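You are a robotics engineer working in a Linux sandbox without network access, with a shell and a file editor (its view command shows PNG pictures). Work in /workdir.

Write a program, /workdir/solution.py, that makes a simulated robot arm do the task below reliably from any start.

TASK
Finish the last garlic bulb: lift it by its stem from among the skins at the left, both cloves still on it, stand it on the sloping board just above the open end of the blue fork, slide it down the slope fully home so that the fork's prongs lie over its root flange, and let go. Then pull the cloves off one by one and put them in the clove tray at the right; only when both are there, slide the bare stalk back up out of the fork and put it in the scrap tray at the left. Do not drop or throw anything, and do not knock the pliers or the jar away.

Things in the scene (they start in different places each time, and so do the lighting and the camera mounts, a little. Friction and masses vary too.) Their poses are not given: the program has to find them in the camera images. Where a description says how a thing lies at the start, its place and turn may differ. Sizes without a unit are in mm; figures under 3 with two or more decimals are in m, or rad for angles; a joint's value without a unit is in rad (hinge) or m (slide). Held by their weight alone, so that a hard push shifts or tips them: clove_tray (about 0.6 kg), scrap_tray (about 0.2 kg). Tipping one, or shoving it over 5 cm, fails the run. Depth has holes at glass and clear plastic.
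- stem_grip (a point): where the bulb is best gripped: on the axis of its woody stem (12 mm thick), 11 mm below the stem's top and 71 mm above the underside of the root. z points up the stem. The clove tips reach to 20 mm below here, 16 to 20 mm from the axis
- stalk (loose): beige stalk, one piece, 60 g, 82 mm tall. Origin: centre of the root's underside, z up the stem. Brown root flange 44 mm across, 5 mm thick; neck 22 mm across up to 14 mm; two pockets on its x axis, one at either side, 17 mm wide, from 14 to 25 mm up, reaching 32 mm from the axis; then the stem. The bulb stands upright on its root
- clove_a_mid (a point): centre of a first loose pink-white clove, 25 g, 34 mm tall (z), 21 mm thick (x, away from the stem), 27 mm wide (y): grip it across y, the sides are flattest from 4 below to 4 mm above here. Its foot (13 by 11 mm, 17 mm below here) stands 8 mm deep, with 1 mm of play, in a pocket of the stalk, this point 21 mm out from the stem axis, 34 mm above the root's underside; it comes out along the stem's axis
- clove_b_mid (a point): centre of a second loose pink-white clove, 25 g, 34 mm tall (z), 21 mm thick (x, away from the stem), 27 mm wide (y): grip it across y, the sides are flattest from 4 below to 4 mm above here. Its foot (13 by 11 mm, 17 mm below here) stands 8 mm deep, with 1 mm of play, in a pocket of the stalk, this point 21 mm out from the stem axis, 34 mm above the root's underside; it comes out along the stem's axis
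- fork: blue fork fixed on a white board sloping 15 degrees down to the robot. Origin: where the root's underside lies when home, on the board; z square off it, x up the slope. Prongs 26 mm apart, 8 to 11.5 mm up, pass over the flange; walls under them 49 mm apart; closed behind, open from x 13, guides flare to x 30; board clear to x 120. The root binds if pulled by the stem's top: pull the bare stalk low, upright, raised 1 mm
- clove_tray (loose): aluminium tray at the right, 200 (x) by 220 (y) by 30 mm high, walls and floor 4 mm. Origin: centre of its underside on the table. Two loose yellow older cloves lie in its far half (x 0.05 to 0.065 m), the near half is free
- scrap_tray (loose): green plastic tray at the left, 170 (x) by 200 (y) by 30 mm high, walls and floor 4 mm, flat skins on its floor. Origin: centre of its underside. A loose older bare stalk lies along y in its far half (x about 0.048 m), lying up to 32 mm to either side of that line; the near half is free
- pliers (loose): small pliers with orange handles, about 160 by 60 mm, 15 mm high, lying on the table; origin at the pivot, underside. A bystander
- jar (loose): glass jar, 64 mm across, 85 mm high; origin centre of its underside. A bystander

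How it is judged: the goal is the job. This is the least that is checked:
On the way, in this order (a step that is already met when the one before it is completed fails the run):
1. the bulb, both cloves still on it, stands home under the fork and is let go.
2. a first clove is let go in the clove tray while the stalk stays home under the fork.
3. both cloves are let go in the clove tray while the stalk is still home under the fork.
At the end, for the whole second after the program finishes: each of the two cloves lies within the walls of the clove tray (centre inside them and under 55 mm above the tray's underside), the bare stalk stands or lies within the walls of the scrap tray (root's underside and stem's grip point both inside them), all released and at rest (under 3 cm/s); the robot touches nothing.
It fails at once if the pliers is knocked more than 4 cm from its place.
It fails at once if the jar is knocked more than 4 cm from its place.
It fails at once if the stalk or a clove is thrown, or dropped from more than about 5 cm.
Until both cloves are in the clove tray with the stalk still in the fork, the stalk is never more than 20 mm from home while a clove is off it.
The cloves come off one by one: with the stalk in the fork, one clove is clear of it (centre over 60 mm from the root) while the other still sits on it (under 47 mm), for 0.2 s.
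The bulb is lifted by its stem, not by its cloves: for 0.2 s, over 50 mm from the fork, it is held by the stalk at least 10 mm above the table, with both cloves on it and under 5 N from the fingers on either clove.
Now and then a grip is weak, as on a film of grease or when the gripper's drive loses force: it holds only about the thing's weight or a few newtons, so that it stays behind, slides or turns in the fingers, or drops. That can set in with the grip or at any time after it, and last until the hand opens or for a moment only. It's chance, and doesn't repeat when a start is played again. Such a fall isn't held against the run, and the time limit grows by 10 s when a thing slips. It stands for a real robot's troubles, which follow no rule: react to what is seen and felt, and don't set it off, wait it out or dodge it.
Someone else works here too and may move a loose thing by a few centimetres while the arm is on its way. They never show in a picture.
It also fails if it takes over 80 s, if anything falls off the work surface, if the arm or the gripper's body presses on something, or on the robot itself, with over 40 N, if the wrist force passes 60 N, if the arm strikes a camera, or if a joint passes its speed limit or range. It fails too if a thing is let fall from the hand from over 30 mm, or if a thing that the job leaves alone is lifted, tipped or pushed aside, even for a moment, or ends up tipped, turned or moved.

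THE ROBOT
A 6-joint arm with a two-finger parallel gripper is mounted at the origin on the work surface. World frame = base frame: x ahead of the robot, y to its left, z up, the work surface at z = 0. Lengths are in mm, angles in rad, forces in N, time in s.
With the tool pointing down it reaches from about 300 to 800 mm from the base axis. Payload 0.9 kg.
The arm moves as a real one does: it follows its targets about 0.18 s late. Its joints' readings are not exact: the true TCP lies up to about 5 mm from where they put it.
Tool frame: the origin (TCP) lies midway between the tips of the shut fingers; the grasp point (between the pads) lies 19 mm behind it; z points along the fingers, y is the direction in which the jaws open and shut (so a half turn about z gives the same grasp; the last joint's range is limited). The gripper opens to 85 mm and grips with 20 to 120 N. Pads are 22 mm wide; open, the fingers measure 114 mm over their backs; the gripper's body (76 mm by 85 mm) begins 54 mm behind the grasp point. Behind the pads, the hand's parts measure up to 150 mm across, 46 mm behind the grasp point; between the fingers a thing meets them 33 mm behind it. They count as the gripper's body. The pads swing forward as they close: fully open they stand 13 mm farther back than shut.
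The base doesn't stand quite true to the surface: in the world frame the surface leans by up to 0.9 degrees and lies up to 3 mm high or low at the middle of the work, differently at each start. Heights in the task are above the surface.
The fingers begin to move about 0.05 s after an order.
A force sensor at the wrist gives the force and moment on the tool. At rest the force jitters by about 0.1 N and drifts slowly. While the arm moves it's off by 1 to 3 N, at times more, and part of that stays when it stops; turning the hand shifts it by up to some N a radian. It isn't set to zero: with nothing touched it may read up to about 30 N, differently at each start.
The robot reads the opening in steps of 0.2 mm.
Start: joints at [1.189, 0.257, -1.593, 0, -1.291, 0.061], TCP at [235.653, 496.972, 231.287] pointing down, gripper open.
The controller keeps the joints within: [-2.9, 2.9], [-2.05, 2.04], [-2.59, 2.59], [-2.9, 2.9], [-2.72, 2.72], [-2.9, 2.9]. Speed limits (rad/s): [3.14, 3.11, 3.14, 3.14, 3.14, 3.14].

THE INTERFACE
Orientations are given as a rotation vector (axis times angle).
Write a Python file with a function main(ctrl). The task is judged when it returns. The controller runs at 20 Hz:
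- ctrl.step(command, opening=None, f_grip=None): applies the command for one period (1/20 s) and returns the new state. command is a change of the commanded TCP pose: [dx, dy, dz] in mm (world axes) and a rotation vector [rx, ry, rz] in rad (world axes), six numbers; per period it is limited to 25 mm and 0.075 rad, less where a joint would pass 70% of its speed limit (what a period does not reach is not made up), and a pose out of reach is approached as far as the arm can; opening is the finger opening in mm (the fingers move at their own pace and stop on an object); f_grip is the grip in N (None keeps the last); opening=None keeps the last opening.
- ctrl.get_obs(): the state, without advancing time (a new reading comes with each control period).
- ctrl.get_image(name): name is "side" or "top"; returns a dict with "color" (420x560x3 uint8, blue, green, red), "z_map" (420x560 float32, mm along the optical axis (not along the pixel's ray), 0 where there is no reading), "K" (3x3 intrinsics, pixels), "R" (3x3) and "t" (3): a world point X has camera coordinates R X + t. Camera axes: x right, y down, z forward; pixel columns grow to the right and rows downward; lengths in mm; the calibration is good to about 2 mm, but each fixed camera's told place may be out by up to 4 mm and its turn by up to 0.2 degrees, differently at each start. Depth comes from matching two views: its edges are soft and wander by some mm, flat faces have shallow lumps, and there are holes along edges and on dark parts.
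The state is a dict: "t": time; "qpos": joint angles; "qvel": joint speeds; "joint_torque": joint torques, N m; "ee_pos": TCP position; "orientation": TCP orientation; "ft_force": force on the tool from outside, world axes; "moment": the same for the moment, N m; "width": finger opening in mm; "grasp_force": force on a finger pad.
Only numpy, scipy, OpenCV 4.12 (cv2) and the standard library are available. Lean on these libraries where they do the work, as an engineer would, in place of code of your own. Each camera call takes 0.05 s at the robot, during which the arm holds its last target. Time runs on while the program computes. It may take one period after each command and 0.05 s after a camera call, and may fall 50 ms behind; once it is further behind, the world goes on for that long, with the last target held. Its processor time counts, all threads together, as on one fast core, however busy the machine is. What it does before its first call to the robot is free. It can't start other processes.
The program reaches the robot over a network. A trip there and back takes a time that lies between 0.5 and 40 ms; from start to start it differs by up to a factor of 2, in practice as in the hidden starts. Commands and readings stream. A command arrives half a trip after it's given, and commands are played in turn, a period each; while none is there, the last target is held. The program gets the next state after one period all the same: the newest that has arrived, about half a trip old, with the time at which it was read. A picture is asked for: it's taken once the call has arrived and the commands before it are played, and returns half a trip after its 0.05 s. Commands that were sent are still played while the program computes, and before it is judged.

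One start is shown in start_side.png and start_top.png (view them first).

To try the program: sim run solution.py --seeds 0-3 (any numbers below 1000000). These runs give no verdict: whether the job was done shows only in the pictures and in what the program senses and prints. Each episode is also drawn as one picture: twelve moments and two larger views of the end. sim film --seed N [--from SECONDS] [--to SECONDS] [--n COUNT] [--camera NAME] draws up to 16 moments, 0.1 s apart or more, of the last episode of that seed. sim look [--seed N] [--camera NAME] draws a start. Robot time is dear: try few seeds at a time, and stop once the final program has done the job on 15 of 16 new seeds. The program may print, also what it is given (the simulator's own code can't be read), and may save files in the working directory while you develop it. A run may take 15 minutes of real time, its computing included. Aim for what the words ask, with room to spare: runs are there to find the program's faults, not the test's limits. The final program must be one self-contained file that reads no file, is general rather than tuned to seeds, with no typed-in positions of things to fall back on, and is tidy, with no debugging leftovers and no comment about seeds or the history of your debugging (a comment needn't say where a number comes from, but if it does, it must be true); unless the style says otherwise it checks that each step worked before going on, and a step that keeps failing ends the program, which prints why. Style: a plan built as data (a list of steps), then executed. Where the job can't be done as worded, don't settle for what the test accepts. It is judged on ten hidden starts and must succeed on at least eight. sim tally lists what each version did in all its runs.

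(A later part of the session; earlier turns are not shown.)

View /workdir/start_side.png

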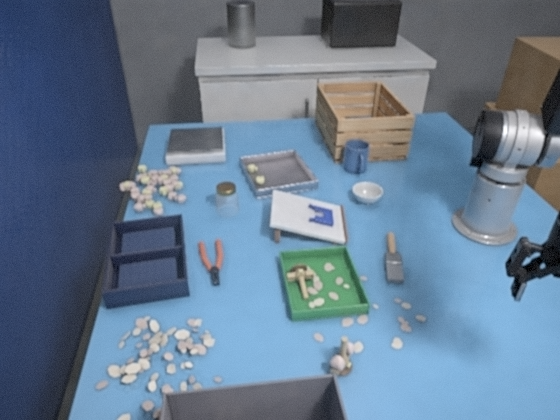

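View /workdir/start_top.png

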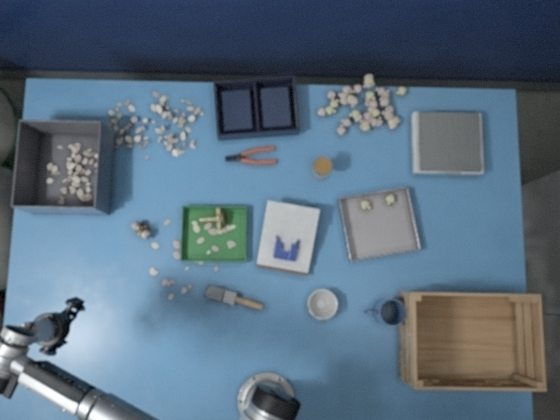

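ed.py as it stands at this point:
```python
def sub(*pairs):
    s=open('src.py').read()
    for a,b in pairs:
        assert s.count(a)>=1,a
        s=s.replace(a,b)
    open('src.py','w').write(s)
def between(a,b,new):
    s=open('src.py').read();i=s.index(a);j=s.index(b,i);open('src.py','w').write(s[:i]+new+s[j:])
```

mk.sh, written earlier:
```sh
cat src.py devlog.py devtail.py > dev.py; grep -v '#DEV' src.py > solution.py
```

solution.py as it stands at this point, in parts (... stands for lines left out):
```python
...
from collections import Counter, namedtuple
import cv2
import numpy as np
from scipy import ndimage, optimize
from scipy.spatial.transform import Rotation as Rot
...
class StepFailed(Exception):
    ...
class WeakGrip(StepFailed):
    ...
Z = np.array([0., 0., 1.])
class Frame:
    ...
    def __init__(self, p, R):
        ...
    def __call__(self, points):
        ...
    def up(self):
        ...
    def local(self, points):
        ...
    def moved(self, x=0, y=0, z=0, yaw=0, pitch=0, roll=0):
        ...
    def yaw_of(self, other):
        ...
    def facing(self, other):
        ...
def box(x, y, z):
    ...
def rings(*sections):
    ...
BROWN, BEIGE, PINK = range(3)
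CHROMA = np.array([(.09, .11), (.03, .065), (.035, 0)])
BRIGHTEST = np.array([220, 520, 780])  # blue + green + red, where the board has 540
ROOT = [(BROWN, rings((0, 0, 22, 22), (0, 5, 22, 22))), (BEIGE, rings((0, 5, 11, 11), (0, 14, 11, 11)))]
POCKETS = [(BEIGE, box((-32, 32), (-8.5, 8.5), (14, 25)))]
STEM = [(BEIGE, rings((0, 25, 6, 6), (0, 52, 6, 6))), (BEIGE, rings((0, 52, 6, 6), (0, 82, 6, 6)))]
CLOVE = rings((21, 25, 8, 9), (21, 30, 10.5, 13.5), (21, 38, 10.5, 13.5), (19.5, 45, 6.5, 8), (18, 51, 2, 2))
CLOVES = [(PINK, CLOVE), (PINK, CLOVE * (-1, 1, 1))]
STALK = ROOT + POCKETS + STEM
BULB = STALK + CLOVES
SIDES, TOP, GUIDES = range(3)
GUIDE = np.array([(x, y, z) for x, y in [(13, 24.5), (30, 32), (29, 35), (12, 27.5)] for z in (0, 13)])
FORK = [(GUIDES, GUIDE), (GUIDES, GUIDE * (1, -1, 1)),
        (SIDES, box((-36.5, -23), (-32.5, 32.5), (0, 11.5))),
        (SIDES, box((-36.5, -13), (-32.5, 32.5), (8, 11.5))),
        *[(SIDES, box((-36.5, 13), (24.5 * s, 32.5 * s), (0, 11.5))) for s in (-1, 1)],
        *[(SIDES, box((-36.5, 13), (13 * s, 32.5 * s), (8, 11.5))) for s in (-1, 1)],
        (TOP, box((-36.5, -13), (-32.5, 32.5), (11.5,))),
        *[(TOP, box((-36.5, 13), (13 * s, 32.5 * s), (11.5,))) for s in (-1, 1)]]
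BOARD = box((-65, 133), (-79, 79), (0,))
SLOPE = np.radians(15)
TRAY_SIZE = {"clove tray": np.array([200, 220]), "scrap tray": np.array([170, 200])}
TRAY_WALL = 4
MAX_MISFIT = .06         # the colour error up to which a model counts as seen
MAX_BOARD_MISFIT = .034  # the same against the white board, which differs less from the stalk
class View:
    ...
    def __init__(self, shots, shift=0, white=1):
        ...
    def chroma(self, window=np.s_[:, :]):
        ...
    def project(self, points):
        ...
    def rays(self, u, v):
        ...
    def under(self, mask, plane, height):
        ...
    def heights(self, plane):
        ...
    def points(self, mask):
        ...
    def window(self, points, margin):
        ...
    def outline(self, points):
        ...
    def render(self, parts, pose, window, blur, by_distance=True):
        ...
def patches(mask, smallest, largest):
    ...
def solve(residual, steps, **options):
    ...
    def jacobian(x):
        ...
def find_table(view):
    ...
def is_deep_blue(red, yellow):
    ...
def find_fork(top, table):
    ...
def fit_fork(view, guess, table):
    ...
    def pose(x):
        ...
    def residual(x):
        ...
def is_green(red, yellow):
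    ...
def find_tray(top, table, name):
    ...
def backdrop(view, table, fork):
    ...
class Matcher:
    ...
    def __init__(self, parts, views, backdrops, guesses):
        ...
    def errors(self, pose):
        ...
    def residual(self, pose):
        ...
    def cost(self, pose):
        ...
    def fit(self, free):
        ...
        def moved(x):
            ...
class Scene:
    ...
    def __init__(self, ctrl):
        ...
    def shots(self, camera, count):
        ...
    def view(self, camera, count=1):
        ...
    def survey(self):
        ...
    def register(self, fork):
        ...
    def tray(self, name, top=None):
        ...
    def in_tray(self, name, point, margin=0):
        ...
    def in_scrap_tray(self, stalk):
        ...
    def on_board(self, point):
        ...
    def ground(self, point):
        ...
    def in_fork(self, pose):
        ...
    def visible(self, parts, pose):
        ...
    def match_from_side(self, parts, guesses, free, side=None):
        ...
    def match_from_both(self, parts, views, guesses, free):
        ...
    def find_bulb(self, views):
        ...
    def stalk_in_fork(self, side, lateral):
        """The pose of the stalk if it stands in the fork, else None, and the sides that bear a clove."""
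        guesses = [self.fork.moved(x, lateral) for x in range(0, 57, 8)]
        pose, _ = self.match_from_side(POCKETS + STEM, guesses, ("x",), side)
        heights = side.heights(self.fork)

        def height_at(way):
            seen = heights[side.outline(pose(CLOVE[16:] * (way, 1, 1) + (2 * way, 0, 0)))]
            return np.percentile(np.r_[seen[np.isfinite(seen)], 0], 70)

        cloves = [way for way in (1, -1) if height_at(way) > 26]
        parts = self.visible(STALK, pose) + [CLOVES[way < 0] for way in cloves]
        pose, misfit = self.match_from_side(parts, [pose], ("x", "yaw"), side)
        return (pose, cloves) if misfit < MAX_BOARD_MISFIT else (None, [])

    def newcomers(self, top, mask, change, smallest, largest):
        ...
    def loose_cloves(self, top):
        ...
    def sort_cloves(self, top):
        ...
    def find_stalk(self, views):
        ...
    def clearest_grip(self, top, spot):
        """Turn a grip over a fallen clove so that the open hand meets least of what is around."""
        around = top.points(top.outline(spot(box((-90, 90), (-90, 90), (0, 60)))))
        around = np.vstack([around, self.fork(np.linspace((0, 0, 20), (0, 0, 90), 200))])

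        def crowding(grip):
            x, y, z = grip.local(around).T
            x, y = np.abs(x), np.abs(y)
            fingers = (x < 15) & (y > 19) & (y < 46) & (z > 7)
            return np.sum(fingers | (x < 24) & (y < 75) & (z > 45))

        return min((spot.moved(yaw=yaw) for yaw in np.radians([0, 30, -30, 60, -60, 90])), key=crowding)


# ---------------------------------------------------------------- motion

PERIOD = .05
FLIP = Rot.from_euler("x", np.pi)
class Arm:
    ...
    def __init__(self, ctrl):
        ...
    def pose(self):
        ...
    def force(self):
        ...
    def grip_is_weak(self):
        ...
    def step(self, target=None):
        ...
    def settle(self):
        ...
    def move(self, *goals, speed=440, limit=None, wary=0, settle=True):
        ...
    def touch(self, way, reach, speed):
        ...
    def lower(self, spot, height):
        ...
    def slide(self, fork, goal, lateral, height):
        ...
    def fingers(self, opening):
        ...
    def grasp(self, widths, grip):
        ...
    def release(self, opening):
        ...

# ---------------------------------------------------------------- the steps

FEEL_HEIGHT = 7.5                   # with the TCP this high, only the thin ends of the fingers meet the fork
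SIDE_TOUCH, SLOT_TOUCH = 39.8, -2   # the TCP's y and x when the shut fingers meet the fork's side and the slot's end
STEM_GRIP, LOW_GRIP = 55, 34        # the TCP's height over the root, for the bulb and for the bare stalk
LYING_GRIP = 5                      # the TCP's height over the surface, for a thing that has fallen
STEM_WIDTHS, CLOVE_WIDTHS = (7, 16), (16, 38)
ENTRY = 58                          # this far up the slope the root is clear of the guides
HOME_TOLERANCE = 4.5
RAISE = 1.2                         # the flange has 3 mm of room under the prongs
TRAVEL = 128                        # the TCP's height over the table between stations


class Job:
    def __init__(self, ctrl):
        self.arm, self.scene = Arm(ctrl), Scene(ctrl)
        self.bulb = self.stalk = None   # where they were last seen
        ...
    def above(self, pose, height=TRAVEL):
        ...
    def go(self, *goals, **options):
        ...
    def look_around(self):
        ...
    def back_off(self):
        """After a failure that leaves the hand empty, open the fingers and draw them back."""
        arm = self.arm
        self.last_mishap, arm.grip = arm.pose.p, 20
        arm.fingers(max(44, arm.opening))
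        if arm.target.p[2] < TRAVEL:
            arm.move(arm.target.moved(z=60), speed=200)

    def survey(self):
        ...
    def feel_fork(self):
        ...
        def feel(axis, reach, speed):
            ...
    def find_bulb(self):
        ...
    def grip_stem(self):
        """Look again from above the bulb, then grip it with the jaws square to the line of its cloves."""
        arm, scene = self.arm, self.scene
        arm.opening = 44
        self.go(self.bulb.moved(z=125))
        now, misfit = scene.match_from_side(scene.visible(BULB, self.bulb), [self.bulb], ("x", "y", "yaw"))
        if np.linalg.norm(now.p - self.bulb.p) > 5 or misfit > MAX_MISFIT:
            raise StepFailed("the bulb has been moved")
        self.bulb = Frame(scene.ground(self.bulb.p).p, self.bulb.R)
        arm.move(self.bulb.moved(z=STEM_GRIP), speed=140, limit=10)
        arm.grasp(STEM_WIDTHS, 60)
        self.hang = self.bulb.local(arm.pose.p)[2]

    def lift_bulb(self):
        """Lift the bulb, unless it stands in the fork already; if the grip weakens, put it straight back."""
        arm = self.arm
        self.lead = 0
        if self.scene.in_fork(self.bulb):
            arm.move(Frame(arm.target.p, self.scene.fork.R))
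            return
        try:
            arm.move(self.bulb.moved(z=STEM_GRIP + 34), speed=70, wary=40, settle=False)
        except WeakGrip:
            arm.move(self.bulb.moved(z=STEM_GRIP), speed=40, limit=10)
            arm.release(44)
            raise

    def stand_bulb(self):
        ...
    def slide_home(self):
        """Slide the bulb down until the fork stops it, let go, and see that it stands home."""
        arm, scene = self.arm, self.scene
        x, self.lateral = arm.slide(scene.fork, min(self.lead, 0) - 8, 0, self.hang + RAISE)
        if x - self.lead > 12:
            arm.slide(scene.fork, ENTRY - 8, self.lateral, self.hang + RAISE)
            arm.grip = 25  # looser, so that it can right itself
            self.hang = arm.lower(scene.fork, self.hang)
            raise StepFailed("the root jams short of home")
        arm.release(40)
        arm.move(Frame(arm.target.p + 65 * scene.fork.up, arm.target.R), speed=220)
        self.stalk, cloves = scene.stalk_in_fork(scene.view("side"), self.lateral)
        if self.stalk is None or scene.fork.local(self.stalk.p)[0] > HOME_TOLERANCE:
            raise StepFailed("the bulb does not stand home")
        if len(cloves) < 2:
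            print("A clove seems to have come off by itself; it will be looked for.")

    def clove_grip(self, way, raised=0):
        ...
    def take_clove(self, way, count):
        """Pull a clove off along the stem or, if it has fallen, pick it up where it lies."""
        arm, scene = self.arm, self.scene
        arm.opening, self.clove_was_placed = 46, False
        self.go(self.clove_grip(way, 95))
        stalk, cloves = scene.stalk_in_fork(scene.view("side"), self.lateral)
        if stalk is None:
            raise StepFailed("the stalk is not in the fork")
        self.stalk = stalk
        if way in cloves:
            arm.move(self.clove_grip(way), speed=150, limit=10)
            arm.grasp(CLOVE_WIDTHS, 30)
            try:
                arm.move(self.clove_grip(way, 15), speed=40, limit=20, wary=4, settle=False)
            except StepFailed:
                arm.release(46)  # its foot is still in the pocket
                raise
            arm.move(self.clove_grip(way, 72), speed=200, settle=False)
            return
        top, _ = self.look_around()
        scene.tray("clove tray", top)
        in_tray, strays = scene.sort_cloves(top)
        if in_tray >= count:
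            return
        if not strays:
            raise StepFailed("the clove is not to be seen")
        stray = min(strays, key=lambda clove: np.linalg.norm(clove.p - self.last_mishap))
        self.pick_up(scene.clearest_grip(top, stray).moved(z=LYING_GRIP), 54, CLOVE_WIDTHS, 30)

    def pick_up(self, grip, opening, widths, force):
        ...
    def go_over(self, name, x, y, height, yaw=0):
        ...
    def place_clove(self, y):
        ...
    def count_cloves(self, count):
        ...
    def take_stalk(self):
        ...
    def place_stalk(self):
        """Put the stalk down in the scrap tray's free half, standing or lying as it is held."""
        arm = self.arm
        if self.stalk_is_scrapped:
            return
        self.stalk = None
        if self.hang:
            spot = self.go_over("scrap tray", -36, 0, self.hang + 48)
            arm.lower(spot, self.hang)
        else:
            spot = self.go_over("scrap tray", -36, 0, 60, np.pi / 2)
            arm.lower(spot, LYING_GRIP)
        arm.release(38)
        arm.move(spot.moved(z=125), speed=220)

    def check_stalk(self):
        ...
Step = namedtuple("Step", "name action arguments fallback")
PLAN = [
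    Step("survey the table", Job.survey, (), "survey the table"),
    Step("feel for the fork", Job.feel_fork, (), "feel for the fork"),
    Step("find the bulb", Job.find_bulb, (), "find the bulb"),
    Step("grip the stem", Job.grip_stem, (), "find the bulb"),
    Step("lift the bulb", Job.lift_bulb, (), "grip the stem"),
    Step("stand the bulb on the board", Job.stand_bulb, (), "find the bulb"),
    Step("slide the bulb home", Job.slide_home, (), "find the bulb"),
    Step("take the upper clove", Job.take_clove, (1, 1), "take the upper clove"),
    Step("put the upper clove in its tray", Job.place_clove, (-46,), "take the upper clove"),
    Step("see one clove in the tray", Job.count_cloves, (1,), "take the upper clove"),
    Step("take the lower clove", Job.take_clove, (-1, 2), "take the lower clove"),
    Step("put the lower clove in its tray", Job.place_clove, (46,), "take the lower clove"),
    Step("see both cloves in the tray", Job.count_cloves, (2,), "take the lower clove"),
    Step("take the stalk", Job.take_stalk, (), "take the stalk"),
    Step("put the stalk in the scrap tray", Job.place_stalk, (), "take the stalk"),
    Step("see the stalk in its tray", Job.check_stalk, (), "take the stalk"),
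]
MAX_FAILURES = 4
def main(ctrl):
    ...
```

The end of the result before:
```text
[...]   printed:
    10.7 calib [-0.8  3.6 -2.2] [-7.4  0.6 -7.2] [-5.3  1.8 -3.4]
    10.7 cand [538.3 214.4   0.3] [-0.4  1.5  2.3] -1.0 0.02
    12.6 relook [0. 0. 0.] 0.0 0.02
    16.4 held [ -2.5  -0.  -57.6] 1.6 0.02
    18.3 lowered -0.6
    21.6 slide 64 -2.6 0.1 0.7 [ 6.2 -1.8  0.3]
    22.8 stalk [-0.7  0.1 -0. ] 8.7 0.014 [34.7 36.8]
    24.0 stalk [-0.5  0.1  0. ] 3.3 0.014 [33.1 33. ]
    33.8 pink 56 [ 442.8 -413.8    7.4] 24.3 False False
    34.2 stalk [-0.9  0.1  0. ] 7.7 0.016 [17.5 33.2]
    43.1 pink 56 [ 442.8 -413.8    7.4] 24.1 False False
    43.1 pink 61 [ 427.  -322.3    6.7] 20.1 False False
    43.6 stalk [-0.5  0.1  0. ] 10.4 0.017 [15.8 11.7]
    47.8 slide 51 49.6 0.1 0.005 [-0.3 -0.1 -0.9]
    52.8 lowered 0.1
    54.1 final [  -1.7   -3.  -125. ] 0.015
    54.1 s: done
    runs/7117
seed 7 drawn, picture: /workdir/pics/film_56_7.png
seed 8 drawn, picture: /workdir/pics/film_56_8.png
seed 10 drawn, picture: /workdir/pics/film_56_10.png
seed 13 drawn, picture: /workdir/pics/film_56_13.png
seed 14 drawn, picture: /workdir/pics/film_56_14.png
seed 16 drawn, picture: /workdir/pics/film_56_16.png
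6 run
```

```bash
cd /workdir; python3 - <<'E'
from ed import *
sub(("TRAVEL = 128 ","TRAVEL = 140 "),('"scrap tray", -36','"scrap tray", -33'),("height_at(way) > 26","height_at(way) > 27"),
("STEM_WIDTHS, CLOVE_WIDTHS = (7, 16), (16, 38)","STEM_WIDTHS, CLOVE_WIDTHS, FALLEN_CLOVE_WIDTHS = (7, 16), (21, 31), (16, 38)"),
('''        self.pick_up(scene.clearest_grip(top, stray).moved(z=LYING_GRIP), 54, CLOVE_WIDTHS, 30)''','''        self.pick_up(scene.clearest_grip(top, stray.moved(z=LYING_GRIP)), 54, FALLEN_CLOVE_WIDTHS, 30)'''),
("(y < 46) & (z > 7)","(y < 46) & (z > 2)"),("(y < 75) & (z > 45)","(y < 75) & (z > 40)"),
('''        return min((spot.moved(yaw=yaw) for yaw in np.radians([0, 30, -30, 60, -60, 90])), key=crowding)
''','''        grip = min((spot.moved(yaw=yaw) for yaw in np.radians([0, 30, -30, 60, -60, 90])), key=crowding)
        away = spot.p - self.fork.p
        if np.linalg.norm(away) > 65:
            return grip
        axis = np.cross(spot.up, away)
        return Frame(grip.p + 2 * spot.up, Rot.from_rotvec(.2 * axis / np.linalg.norm(axis)) * grip.R)
'''),
("so that the open hand meets least of what is around.","so that the hand meets least of what is around; lean it off the stem."),
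('''        self.bulb = Frame(scene.ground(self.bulb.p).p, self.bulb.R)
        arm.move(self.bulb.moved(z=STEM_GRIP), speed=140, limit=10)
        arm.grasp(STEM_WIDTHS, 60)
        self.hang = self.bulb.local(arm.pose.p)[2]
''','''        root = Frame(scene.ground(self.bulb.p).p, self.bulb.R)
        arm.move(root.moved(z=STEM_GRIP), speed=140, limit=10)
        arm.grasp(STEM_WIDTHS, 60)
        self.hang = root.local(arm.pose.p)[2]
'''),
('''        try:
            arm.move(self.bulb.moved(z=STEM_GRIP + 34), speed''','''        start = arm.target
        try:
            arm.move(start.moved(z=34), speed'''),
("arm.move(self.bulb.moved(z=STEM_GRIP), speed=40, limit=10)","arm.move(start, speed=40, limit=10)"),
('''        arm.fingers(max(44, arm.opening))
        if arm.target.p[2] < TRAVEL:
            arm.move(arm.target.moved(z=60), speed=200)
''','''        if arm.state["width"] > 3:
            arm.fingers(max(44, arm.opening))
        arm.move(arm.target.moved(z=np.clip(TRAVEL - arm.target.p[2], 0, 60)), speed=200)
'''),
("After a failure that leaves the hand empty, open the fingers and draw them back.","After a failure, free the fingers of anything between them and draw them back."),
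('''        arm.opening = 44
        self.go(self.bulb.moved(z=125))
''','''        arm.opening = 44
        self.go(self.bulb.moved(z=125))
'''),
('''        stalk, cloves = scene.stalk_in_fork(scene.view("side"), self.lateral)
        if stalk is None:''','''        stalk, cloves = scene.stalk_in_fork(scene.view("side", 2), self.lateral)
        if stalk is None:'''),
('''        arm.release(40)
        arm.move(Frame''','''        arm.release(40)
        arm.move(Frame'''))
E
sh mk.sh
cat > inj2.py <<'E'

_fb=Job.find_bulb
def fb(s):
    first=not s.bulb_was_sought;_fb(s)
    if first:
        s.bulb=Frame(s.bulb.p+[18,-15,0],s.bulb.R)
        for n in s.scene.trays:s.scene.trays[n]=s.scene.trays[n].moved(25,-20)
PLAN[2]=PLAN[2]._replace(action=fb)
E
(cat src.py devlog.py; echo "INJ=lambda a,y:{'stalk':a.held_width<15 and J.clove_was_placed and y>90}"; cat inj.py inj2.py devtail.py) > dev2.py
(cat src.py devlog.py; echo "INJ=lambda a,y:{'clove':a.held_width>20 and J.scene.fork.local(a.pose.p)[2]>50}"; cat inj.py devtail.py) > dev3.py
sim run dev2.py --seeds 18,21 2>&1 | grep -v "^    [0-9.]* \(release\|fork\)";sim run dev3.py --seeds 22,24 2>&1 | grep -v "^    [0-9.]* \(release\|fork\)"
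```

```text
seed 18: ran (74.49 s, 1.19 s of it while the program computed)
  peaks (forces smoothed over 0.04 s; joint_speed as a share of its limit): {'wrist_N': 27.67, 'joint_speed': 0.37}
  printed:
    11.8 calib [-3.7 -2.2 -4.7] [ -6.  -12.   -4.9] [-6.7 -6.5 -3. ]
    11.8 clove tray [ 532.3 -356.2   -3.1] -4.0 155.0
    11.8 scrap tray [556.2 287.8  -0. ] -12.0 168.2
    11.8 cand [437.1 107.8  -1.7] [-2.3 -2.   0.6] 54.1 0.027
    14.0 relook [-3.5 24.   0. ] -0.003 0.03
    14.0 s: could not grip the stem: the bulb has been moved
    16.7 cand [437.5 108.2   2.2] [-2.3  0.1  4.4] 53.7 0.023
    18.7 relook [0.8 0.6 0. ] 3.0 0.025
    20.3 grasp 10.0 58.5 [-0.2  0.8  5.9]
    23.0 held [ -2.5   0.  -54.8] 0.09 0.017
    24.9 lowered -1.2
    28.2 slide 64 -2.9 -0.2 0.6 [6.5 1.8 0.7]
    29.5 stalk [ 0.3 -0.2  0. ] 0.0 0.015 [31.9 29.5]
    30.5 stalk [ 0.  -0.2  0. ] 0.3 0.014 [32.4 31.2]
    32.2 grasp 25.5 29.3 [-0.9 -0.1  1.9]
    35.5 clove tray [ 528.3 -360.2   -3.2] -8.0 92.2
    40.0 pink 83 [ 479.  -402.2    0. ] 20.3 False False
    40.4 stalk [-1.3 -0.2  0. ] 0.0 0.016 [14.4 29.7]
    42.3 grasp 25.3 29.2 [-2.2  0.1  3.5]
    45.3 clove tray [ 528.3 -356.2   -3.2] -4.0 100.7
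    48.9 pink 80 [ 488.3 -310.6    0.5] 21.2 False False
    48.9 pink 91 [ 477.8 -400.9    0. ] 21.8 False False
    49.4 stalk [-0.7 -0.2  0. ] 9.4 0.017 [11.8 -2.5]
    51.0 grasp 10.4 58.3 [-0.6 -0.1  0.9]
    53.6 slide 51 49.9 -0.2 0.025 [-0.6 -0.2 -0.5]
    55.0 INJECT stalk
    55.1 WEAK 18.8 0.0 60
    55.3 s: could not put the stalk in the scrap tray: it slipped out of the fingers
    57.9 scrap tray [556.2 287.8  -0. ] -12.0 164.6
    57.9 beige 50 [563.8 124.2  -0.6] 0.048 0.031 [ 0.4  0.9 -0.2]
    63.0 grasp 9.4 58.5 [0.1 0.1 3. ]
    65.6 scrap tray [556.2 287.8  -0. ] -8.0 107.5
    68.5 lowered -0.024
    70.0 final [   0.6    9.2 -125. ] 0.051
    72.6 scrap tray [556.2 287.8  -0. ] -12.0 158.5
    72.6 beige 196 [519.8 273.6   3.5] 0.04 0.016 [ 0.2  1.  -0.1]
    72.6 s: done
    runs/13026
seed 21: ran (74.43 s, 1.19 s of it while the program computed)
  peaks (forces smoothed over 0.04 s; joint_speed as a share of its limit): {'wrist_N': 26.5, 'joint_speed': 0.48}
  printed:
    10.3 calib [-6.2 -6.2 -4.9] [0.3 1.1 2.5] [-3.3 -2.4 -0.4]
    10.3 clove tray [ 521.8 -268.2   -0.6] -4.0 163.2
    10.3 scrap tray [577.8 347.8  -3.1] 4.0 154.7
    10.3 cand [464.8 186.9  -0.1] [-0.9 -1.8  1.2] 126.9 0.019
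    12.6 relook [-22.3  -5.   -0. ] -2.9 0.01
    12.6 s: could not grip the stem: the bulb has been moved
    15.5 cand [464.9 186.9  -0.2] [-1.3  0.9  1.1] 126.8 0.019
    17.8 relook [ 0.023 -0.003  0.   ] -0.014 0.009
    19.3 grasp 10.0 58.6 [ 0.  -0.1 11.9]
    22.2 held [  3.2   0.  -53.6] -3.7 0.01
    24.0 lowered -0.3
    27.4 slide 66 -3.8 0.1 0.6 [ 6.5 -0.4  0.5]
    28.6 stalk [ 0.7  0.1 -0. ] 2.0 0.006 [38.1 38.7]
    29.6 stalk [ 0.7  0.1 -0. ] 1.9 0.007 [38.7 37.8]
    31.3 grasp 25.3 29.0 [-2.   0.9  7.7]
    35.0 clove tray [ 521.8 -268.2   -0.6] -4.0 89.4
    39.6 pink 78 [ 477.8 -313.7    4. ] 25.9 False False
    40.1 stalk [ 1.   0.1 -0. ] 0.8 0.007 [20.4 38.6]
    41.8 grasp 25.3 28.9 [-3.6  0.2  7.6]
    45.1 clove tray [ 521.8 -264.2   -0.6] -4.0 109.0
    48.8 pink 71 [ 479.4 -220.8    3.7] 25.5 False False
    48.8 pink 79 [ 477.1 -314.2    4. ] 24.3 False False
    49.3 stalk [ 1.2  0.1 -0. ] 1.6 0.008 [24.8  8.2]
    50.8 grasp 10.4 58.4 [-4.7  2.1 15.5]
    53.3 slide 48 49.6 0.1 -0.004 [-0.1 -0.1 -0.8]
    54.6 INJECT stalk
    54.8 WEAK 21.0 0.0 60
    54.9 s: could not put the stalk in the scrap tray: it slipped out of the fingers
    57.7 scrap tray [577.8 347.8  -3.1] 4.0 143.2
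    57.7 beige 124 [555.3 274.4   1.4] 0.04 0.026 [ 0.4  0.9 -0.2]
    62.8 grasp 9.8 58.4 [ 0.2 -0.   0.9]
    65.3 scrap tray [577.8 351.8  -3.1] 4.0 92.1
    68.2 lowered -0.4
    69.7 final [   0.7    1.2 -125. ] 0.046
    72.5 scrap tray [577.8 347.8  -3.1] 4.0 149.7
    72.5 beige 184 [550.4 322.9   1.3] 0.033 0.022 [-0.1  1.  -0.2]
    72.5 s: done
    runs/16187
seed 18 drawn, picture: /workdir/pics/film_58_18.png
seed 21 drawn, picture: /workdir/pics/film_58_21.png
2 run
seed 22: ran (65.93 s, 0.87 s of it while the program computed)
  peaks (forces smoothed over 0.04 s; joint_speed as a share of its limit): {'wrist_N': 30.01, 'joint_speed': 0.42}
  printed:
    10.9 calib [-1.7  0.8 -5.4] [-3.  -3.2 -5.5] [-3.8 -0.8 -4.7]
    10.9 clove tray [ 534.3 -273.3   -3.1] 8.0 149.2
    10.9 scrap tray [610.3 242.7  -5. ] 0.0 153.8
    10.9 cand [452.2 196.9  -4.9] [-3.   0.4 -0.8] 10.5 0.029
    13.0 relook [-0.6 -0.1  0. ] -4.9 0.029
    14.5 grasp 10.0 58.5 [-0.6  0.4 11.8]
    17.0 held [  2.    0.  -56.2] -4.0 0.024
    18.9 lowered -0.2
    22.1 slide 64 -3.2 -0.097 0.5 [6.2 0.7 1. ]
    23.4 stalk [ 0.1 -0.1 -0. ] 10.7 0.021 [38.5 39.1]
    24.4 stalk [ 0.029 -0.097  0.   ] 9.0 0.021 [39.5 39.5]
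    26.1 grasp 25.3 29.0 [-0.9  0.7  7. ]
    27.0 INJECT clove
    27.2 WEAK 35.9 0.0 30
    27.4 s: could not put the upper clove in its tray: it slipped out of the fingers
    28.9 stalk [-1.5 -0.1 -0. ] 2.9 0.02 [16.  36.9]
    30.9 clove tray [ 534.3 -273.3   -3.1] 8.0 148.7
    30.9 pink 38 [ 358.3 -143.4   -2.6] 21.3 False False
    36.1 grasp 29.4 28.5 [ 0.2  2.5 13.7]
    39.0 clove tray [ 534.3 -281.3   -3.1] 12.0 84.6
    43.6 pink 102 [ 490.7 -336.4    1.3] 16.4 False False
    44.0 stalk [-0.014 -0.097 -0.   ] 3.1 0.02 [21.2 37.9]
    45.7 grasp 25.3 28.9 [-3.7 -1.   8.3]
    49.0 clove tray [ 534.3 -273.3   -3.1] 8.0 102.2
    53.4 pink 93 [ 491.2 -335.1    1.3] 17.5 False False
    53.4 pink 95 [ 483.4 -234.3    1. ] 16.5 False False
    53.8 stalk [-0.01  -0.097 -0.   ] 0.2 0.019 [18.3  3.3]
    55.4 grasp 10.4 58.4 [-4.1  0.2 13.1]
    58.0 slide 50 49.6 -0.1 0.002 [-0.5  0.3 -0.9]
    60.5 scrap tray [614.3 242.7  -5.1] -4.0 104.0
    63.2 lowered -0.8
    64.5 final [  -2.4   -0.7 -125. ] 0.023
    64.5 s: done
    runs/3484
seed 24: ran (60.72 s, 0.69 s of it while the program computed)
  peaks (forces smoothed over 0.04 s; joint_speed as a share of its limit): {'wrist_N': 29.42, 'joint_speed': 0.42}
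  printed:
    11.8 calib [ 1.6 -6.3 -9.4] [-6.1 -4.7 -9.3] [-3.9 -5.9 -8.5]
    11.8 clove tray [ 565.6 -252.4   -5.1] 0.0 159.8
    11.8 scrap tray [629.6 319.6   3.3] -8.0 162.4
    11.8 cand [394.8 244.7   1.7] [ 1.6 -2.3  1.3] 149.0 0.021
    14.0 relook [ 0.3 -0.9 -0. ] 1.7 0.019
    15.5 grasp 10.0 58.6 [-0.7  0.1 11.7]
    18.3 WEAK 10.8 23.8 60
    18.5 held [ -7.5   0.  -57.4] 6.6 0.013
    20.6 lowered 4.6
    23.8 slide 62 -3.4 0.085 0.1 [  7.1  -0.4 -14.8]
    25.0 stalk [0.2 0.1 0. ] 6.1 0.01 [29.2 33.6]
    25.9 stalk [0.2 0.1 0. ] 6.0 0.009 [29.7 34.6]
    27.6 grasp 25.3 29.3 [-0.5 -0.4  2.9]
    28.5 INJECT clove
    28.7 WEAK 35.9 0.0 30
    28.9 s: could not put the upper clove in its tray: it slipped out of the fingers
    30.4 stalk [ 0.3  0.1 -0. ] 6.3 0.01 [32.3 34.4]
    32.1 grasp 25.3 29.3 [-0.   0.1  2.3]
    35.4 clove tray [ 565.6 -252.4   -5.1] 0.0 95.5
    39.1 pink 108 [ 538.1 -298.8   -2. ] 20.1 False False
    39.6 stalk [-0.005  0.085  0.   ] 0.042 0.011 [ 5.8 34.2]
    41.3 grasp 25.3 29.3 [-0.2  0.   1.7]
    44.4 clove tray [ 569.6 -248.4   -5. ] 4.0 100.8
    48.0 pink 91 [ 538.8 -297.1   -2. ] 18.3 False False
    48.0 pink 87 [ 520.  -205.4   -0.8] 23.4 False False
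    48.4 stalk [-0.058  0.085 -0.   ] 2.5 0.009 [11.2 12.1]
    50.0 grasp 10.4 58.4 [-4.3  2.3 13.8]
    52.6 slide 50 49.5 0.084 0.002 [-0.2 -0.2 -0.5]
    55.3 scrap tray [629.6 319.6   3.3] -8.0 106.0
    58.0 lowered -1.0
    59.3 final [  -2.8   -2.3 -125. ] 0.013
    59.3 s: done
    runs/4158
seed 22 drawn, picture: /workdir/pics/film_60_22.png
seed 24 drawn, picture: /workdir/pics/film_60_24.png
2 run
```

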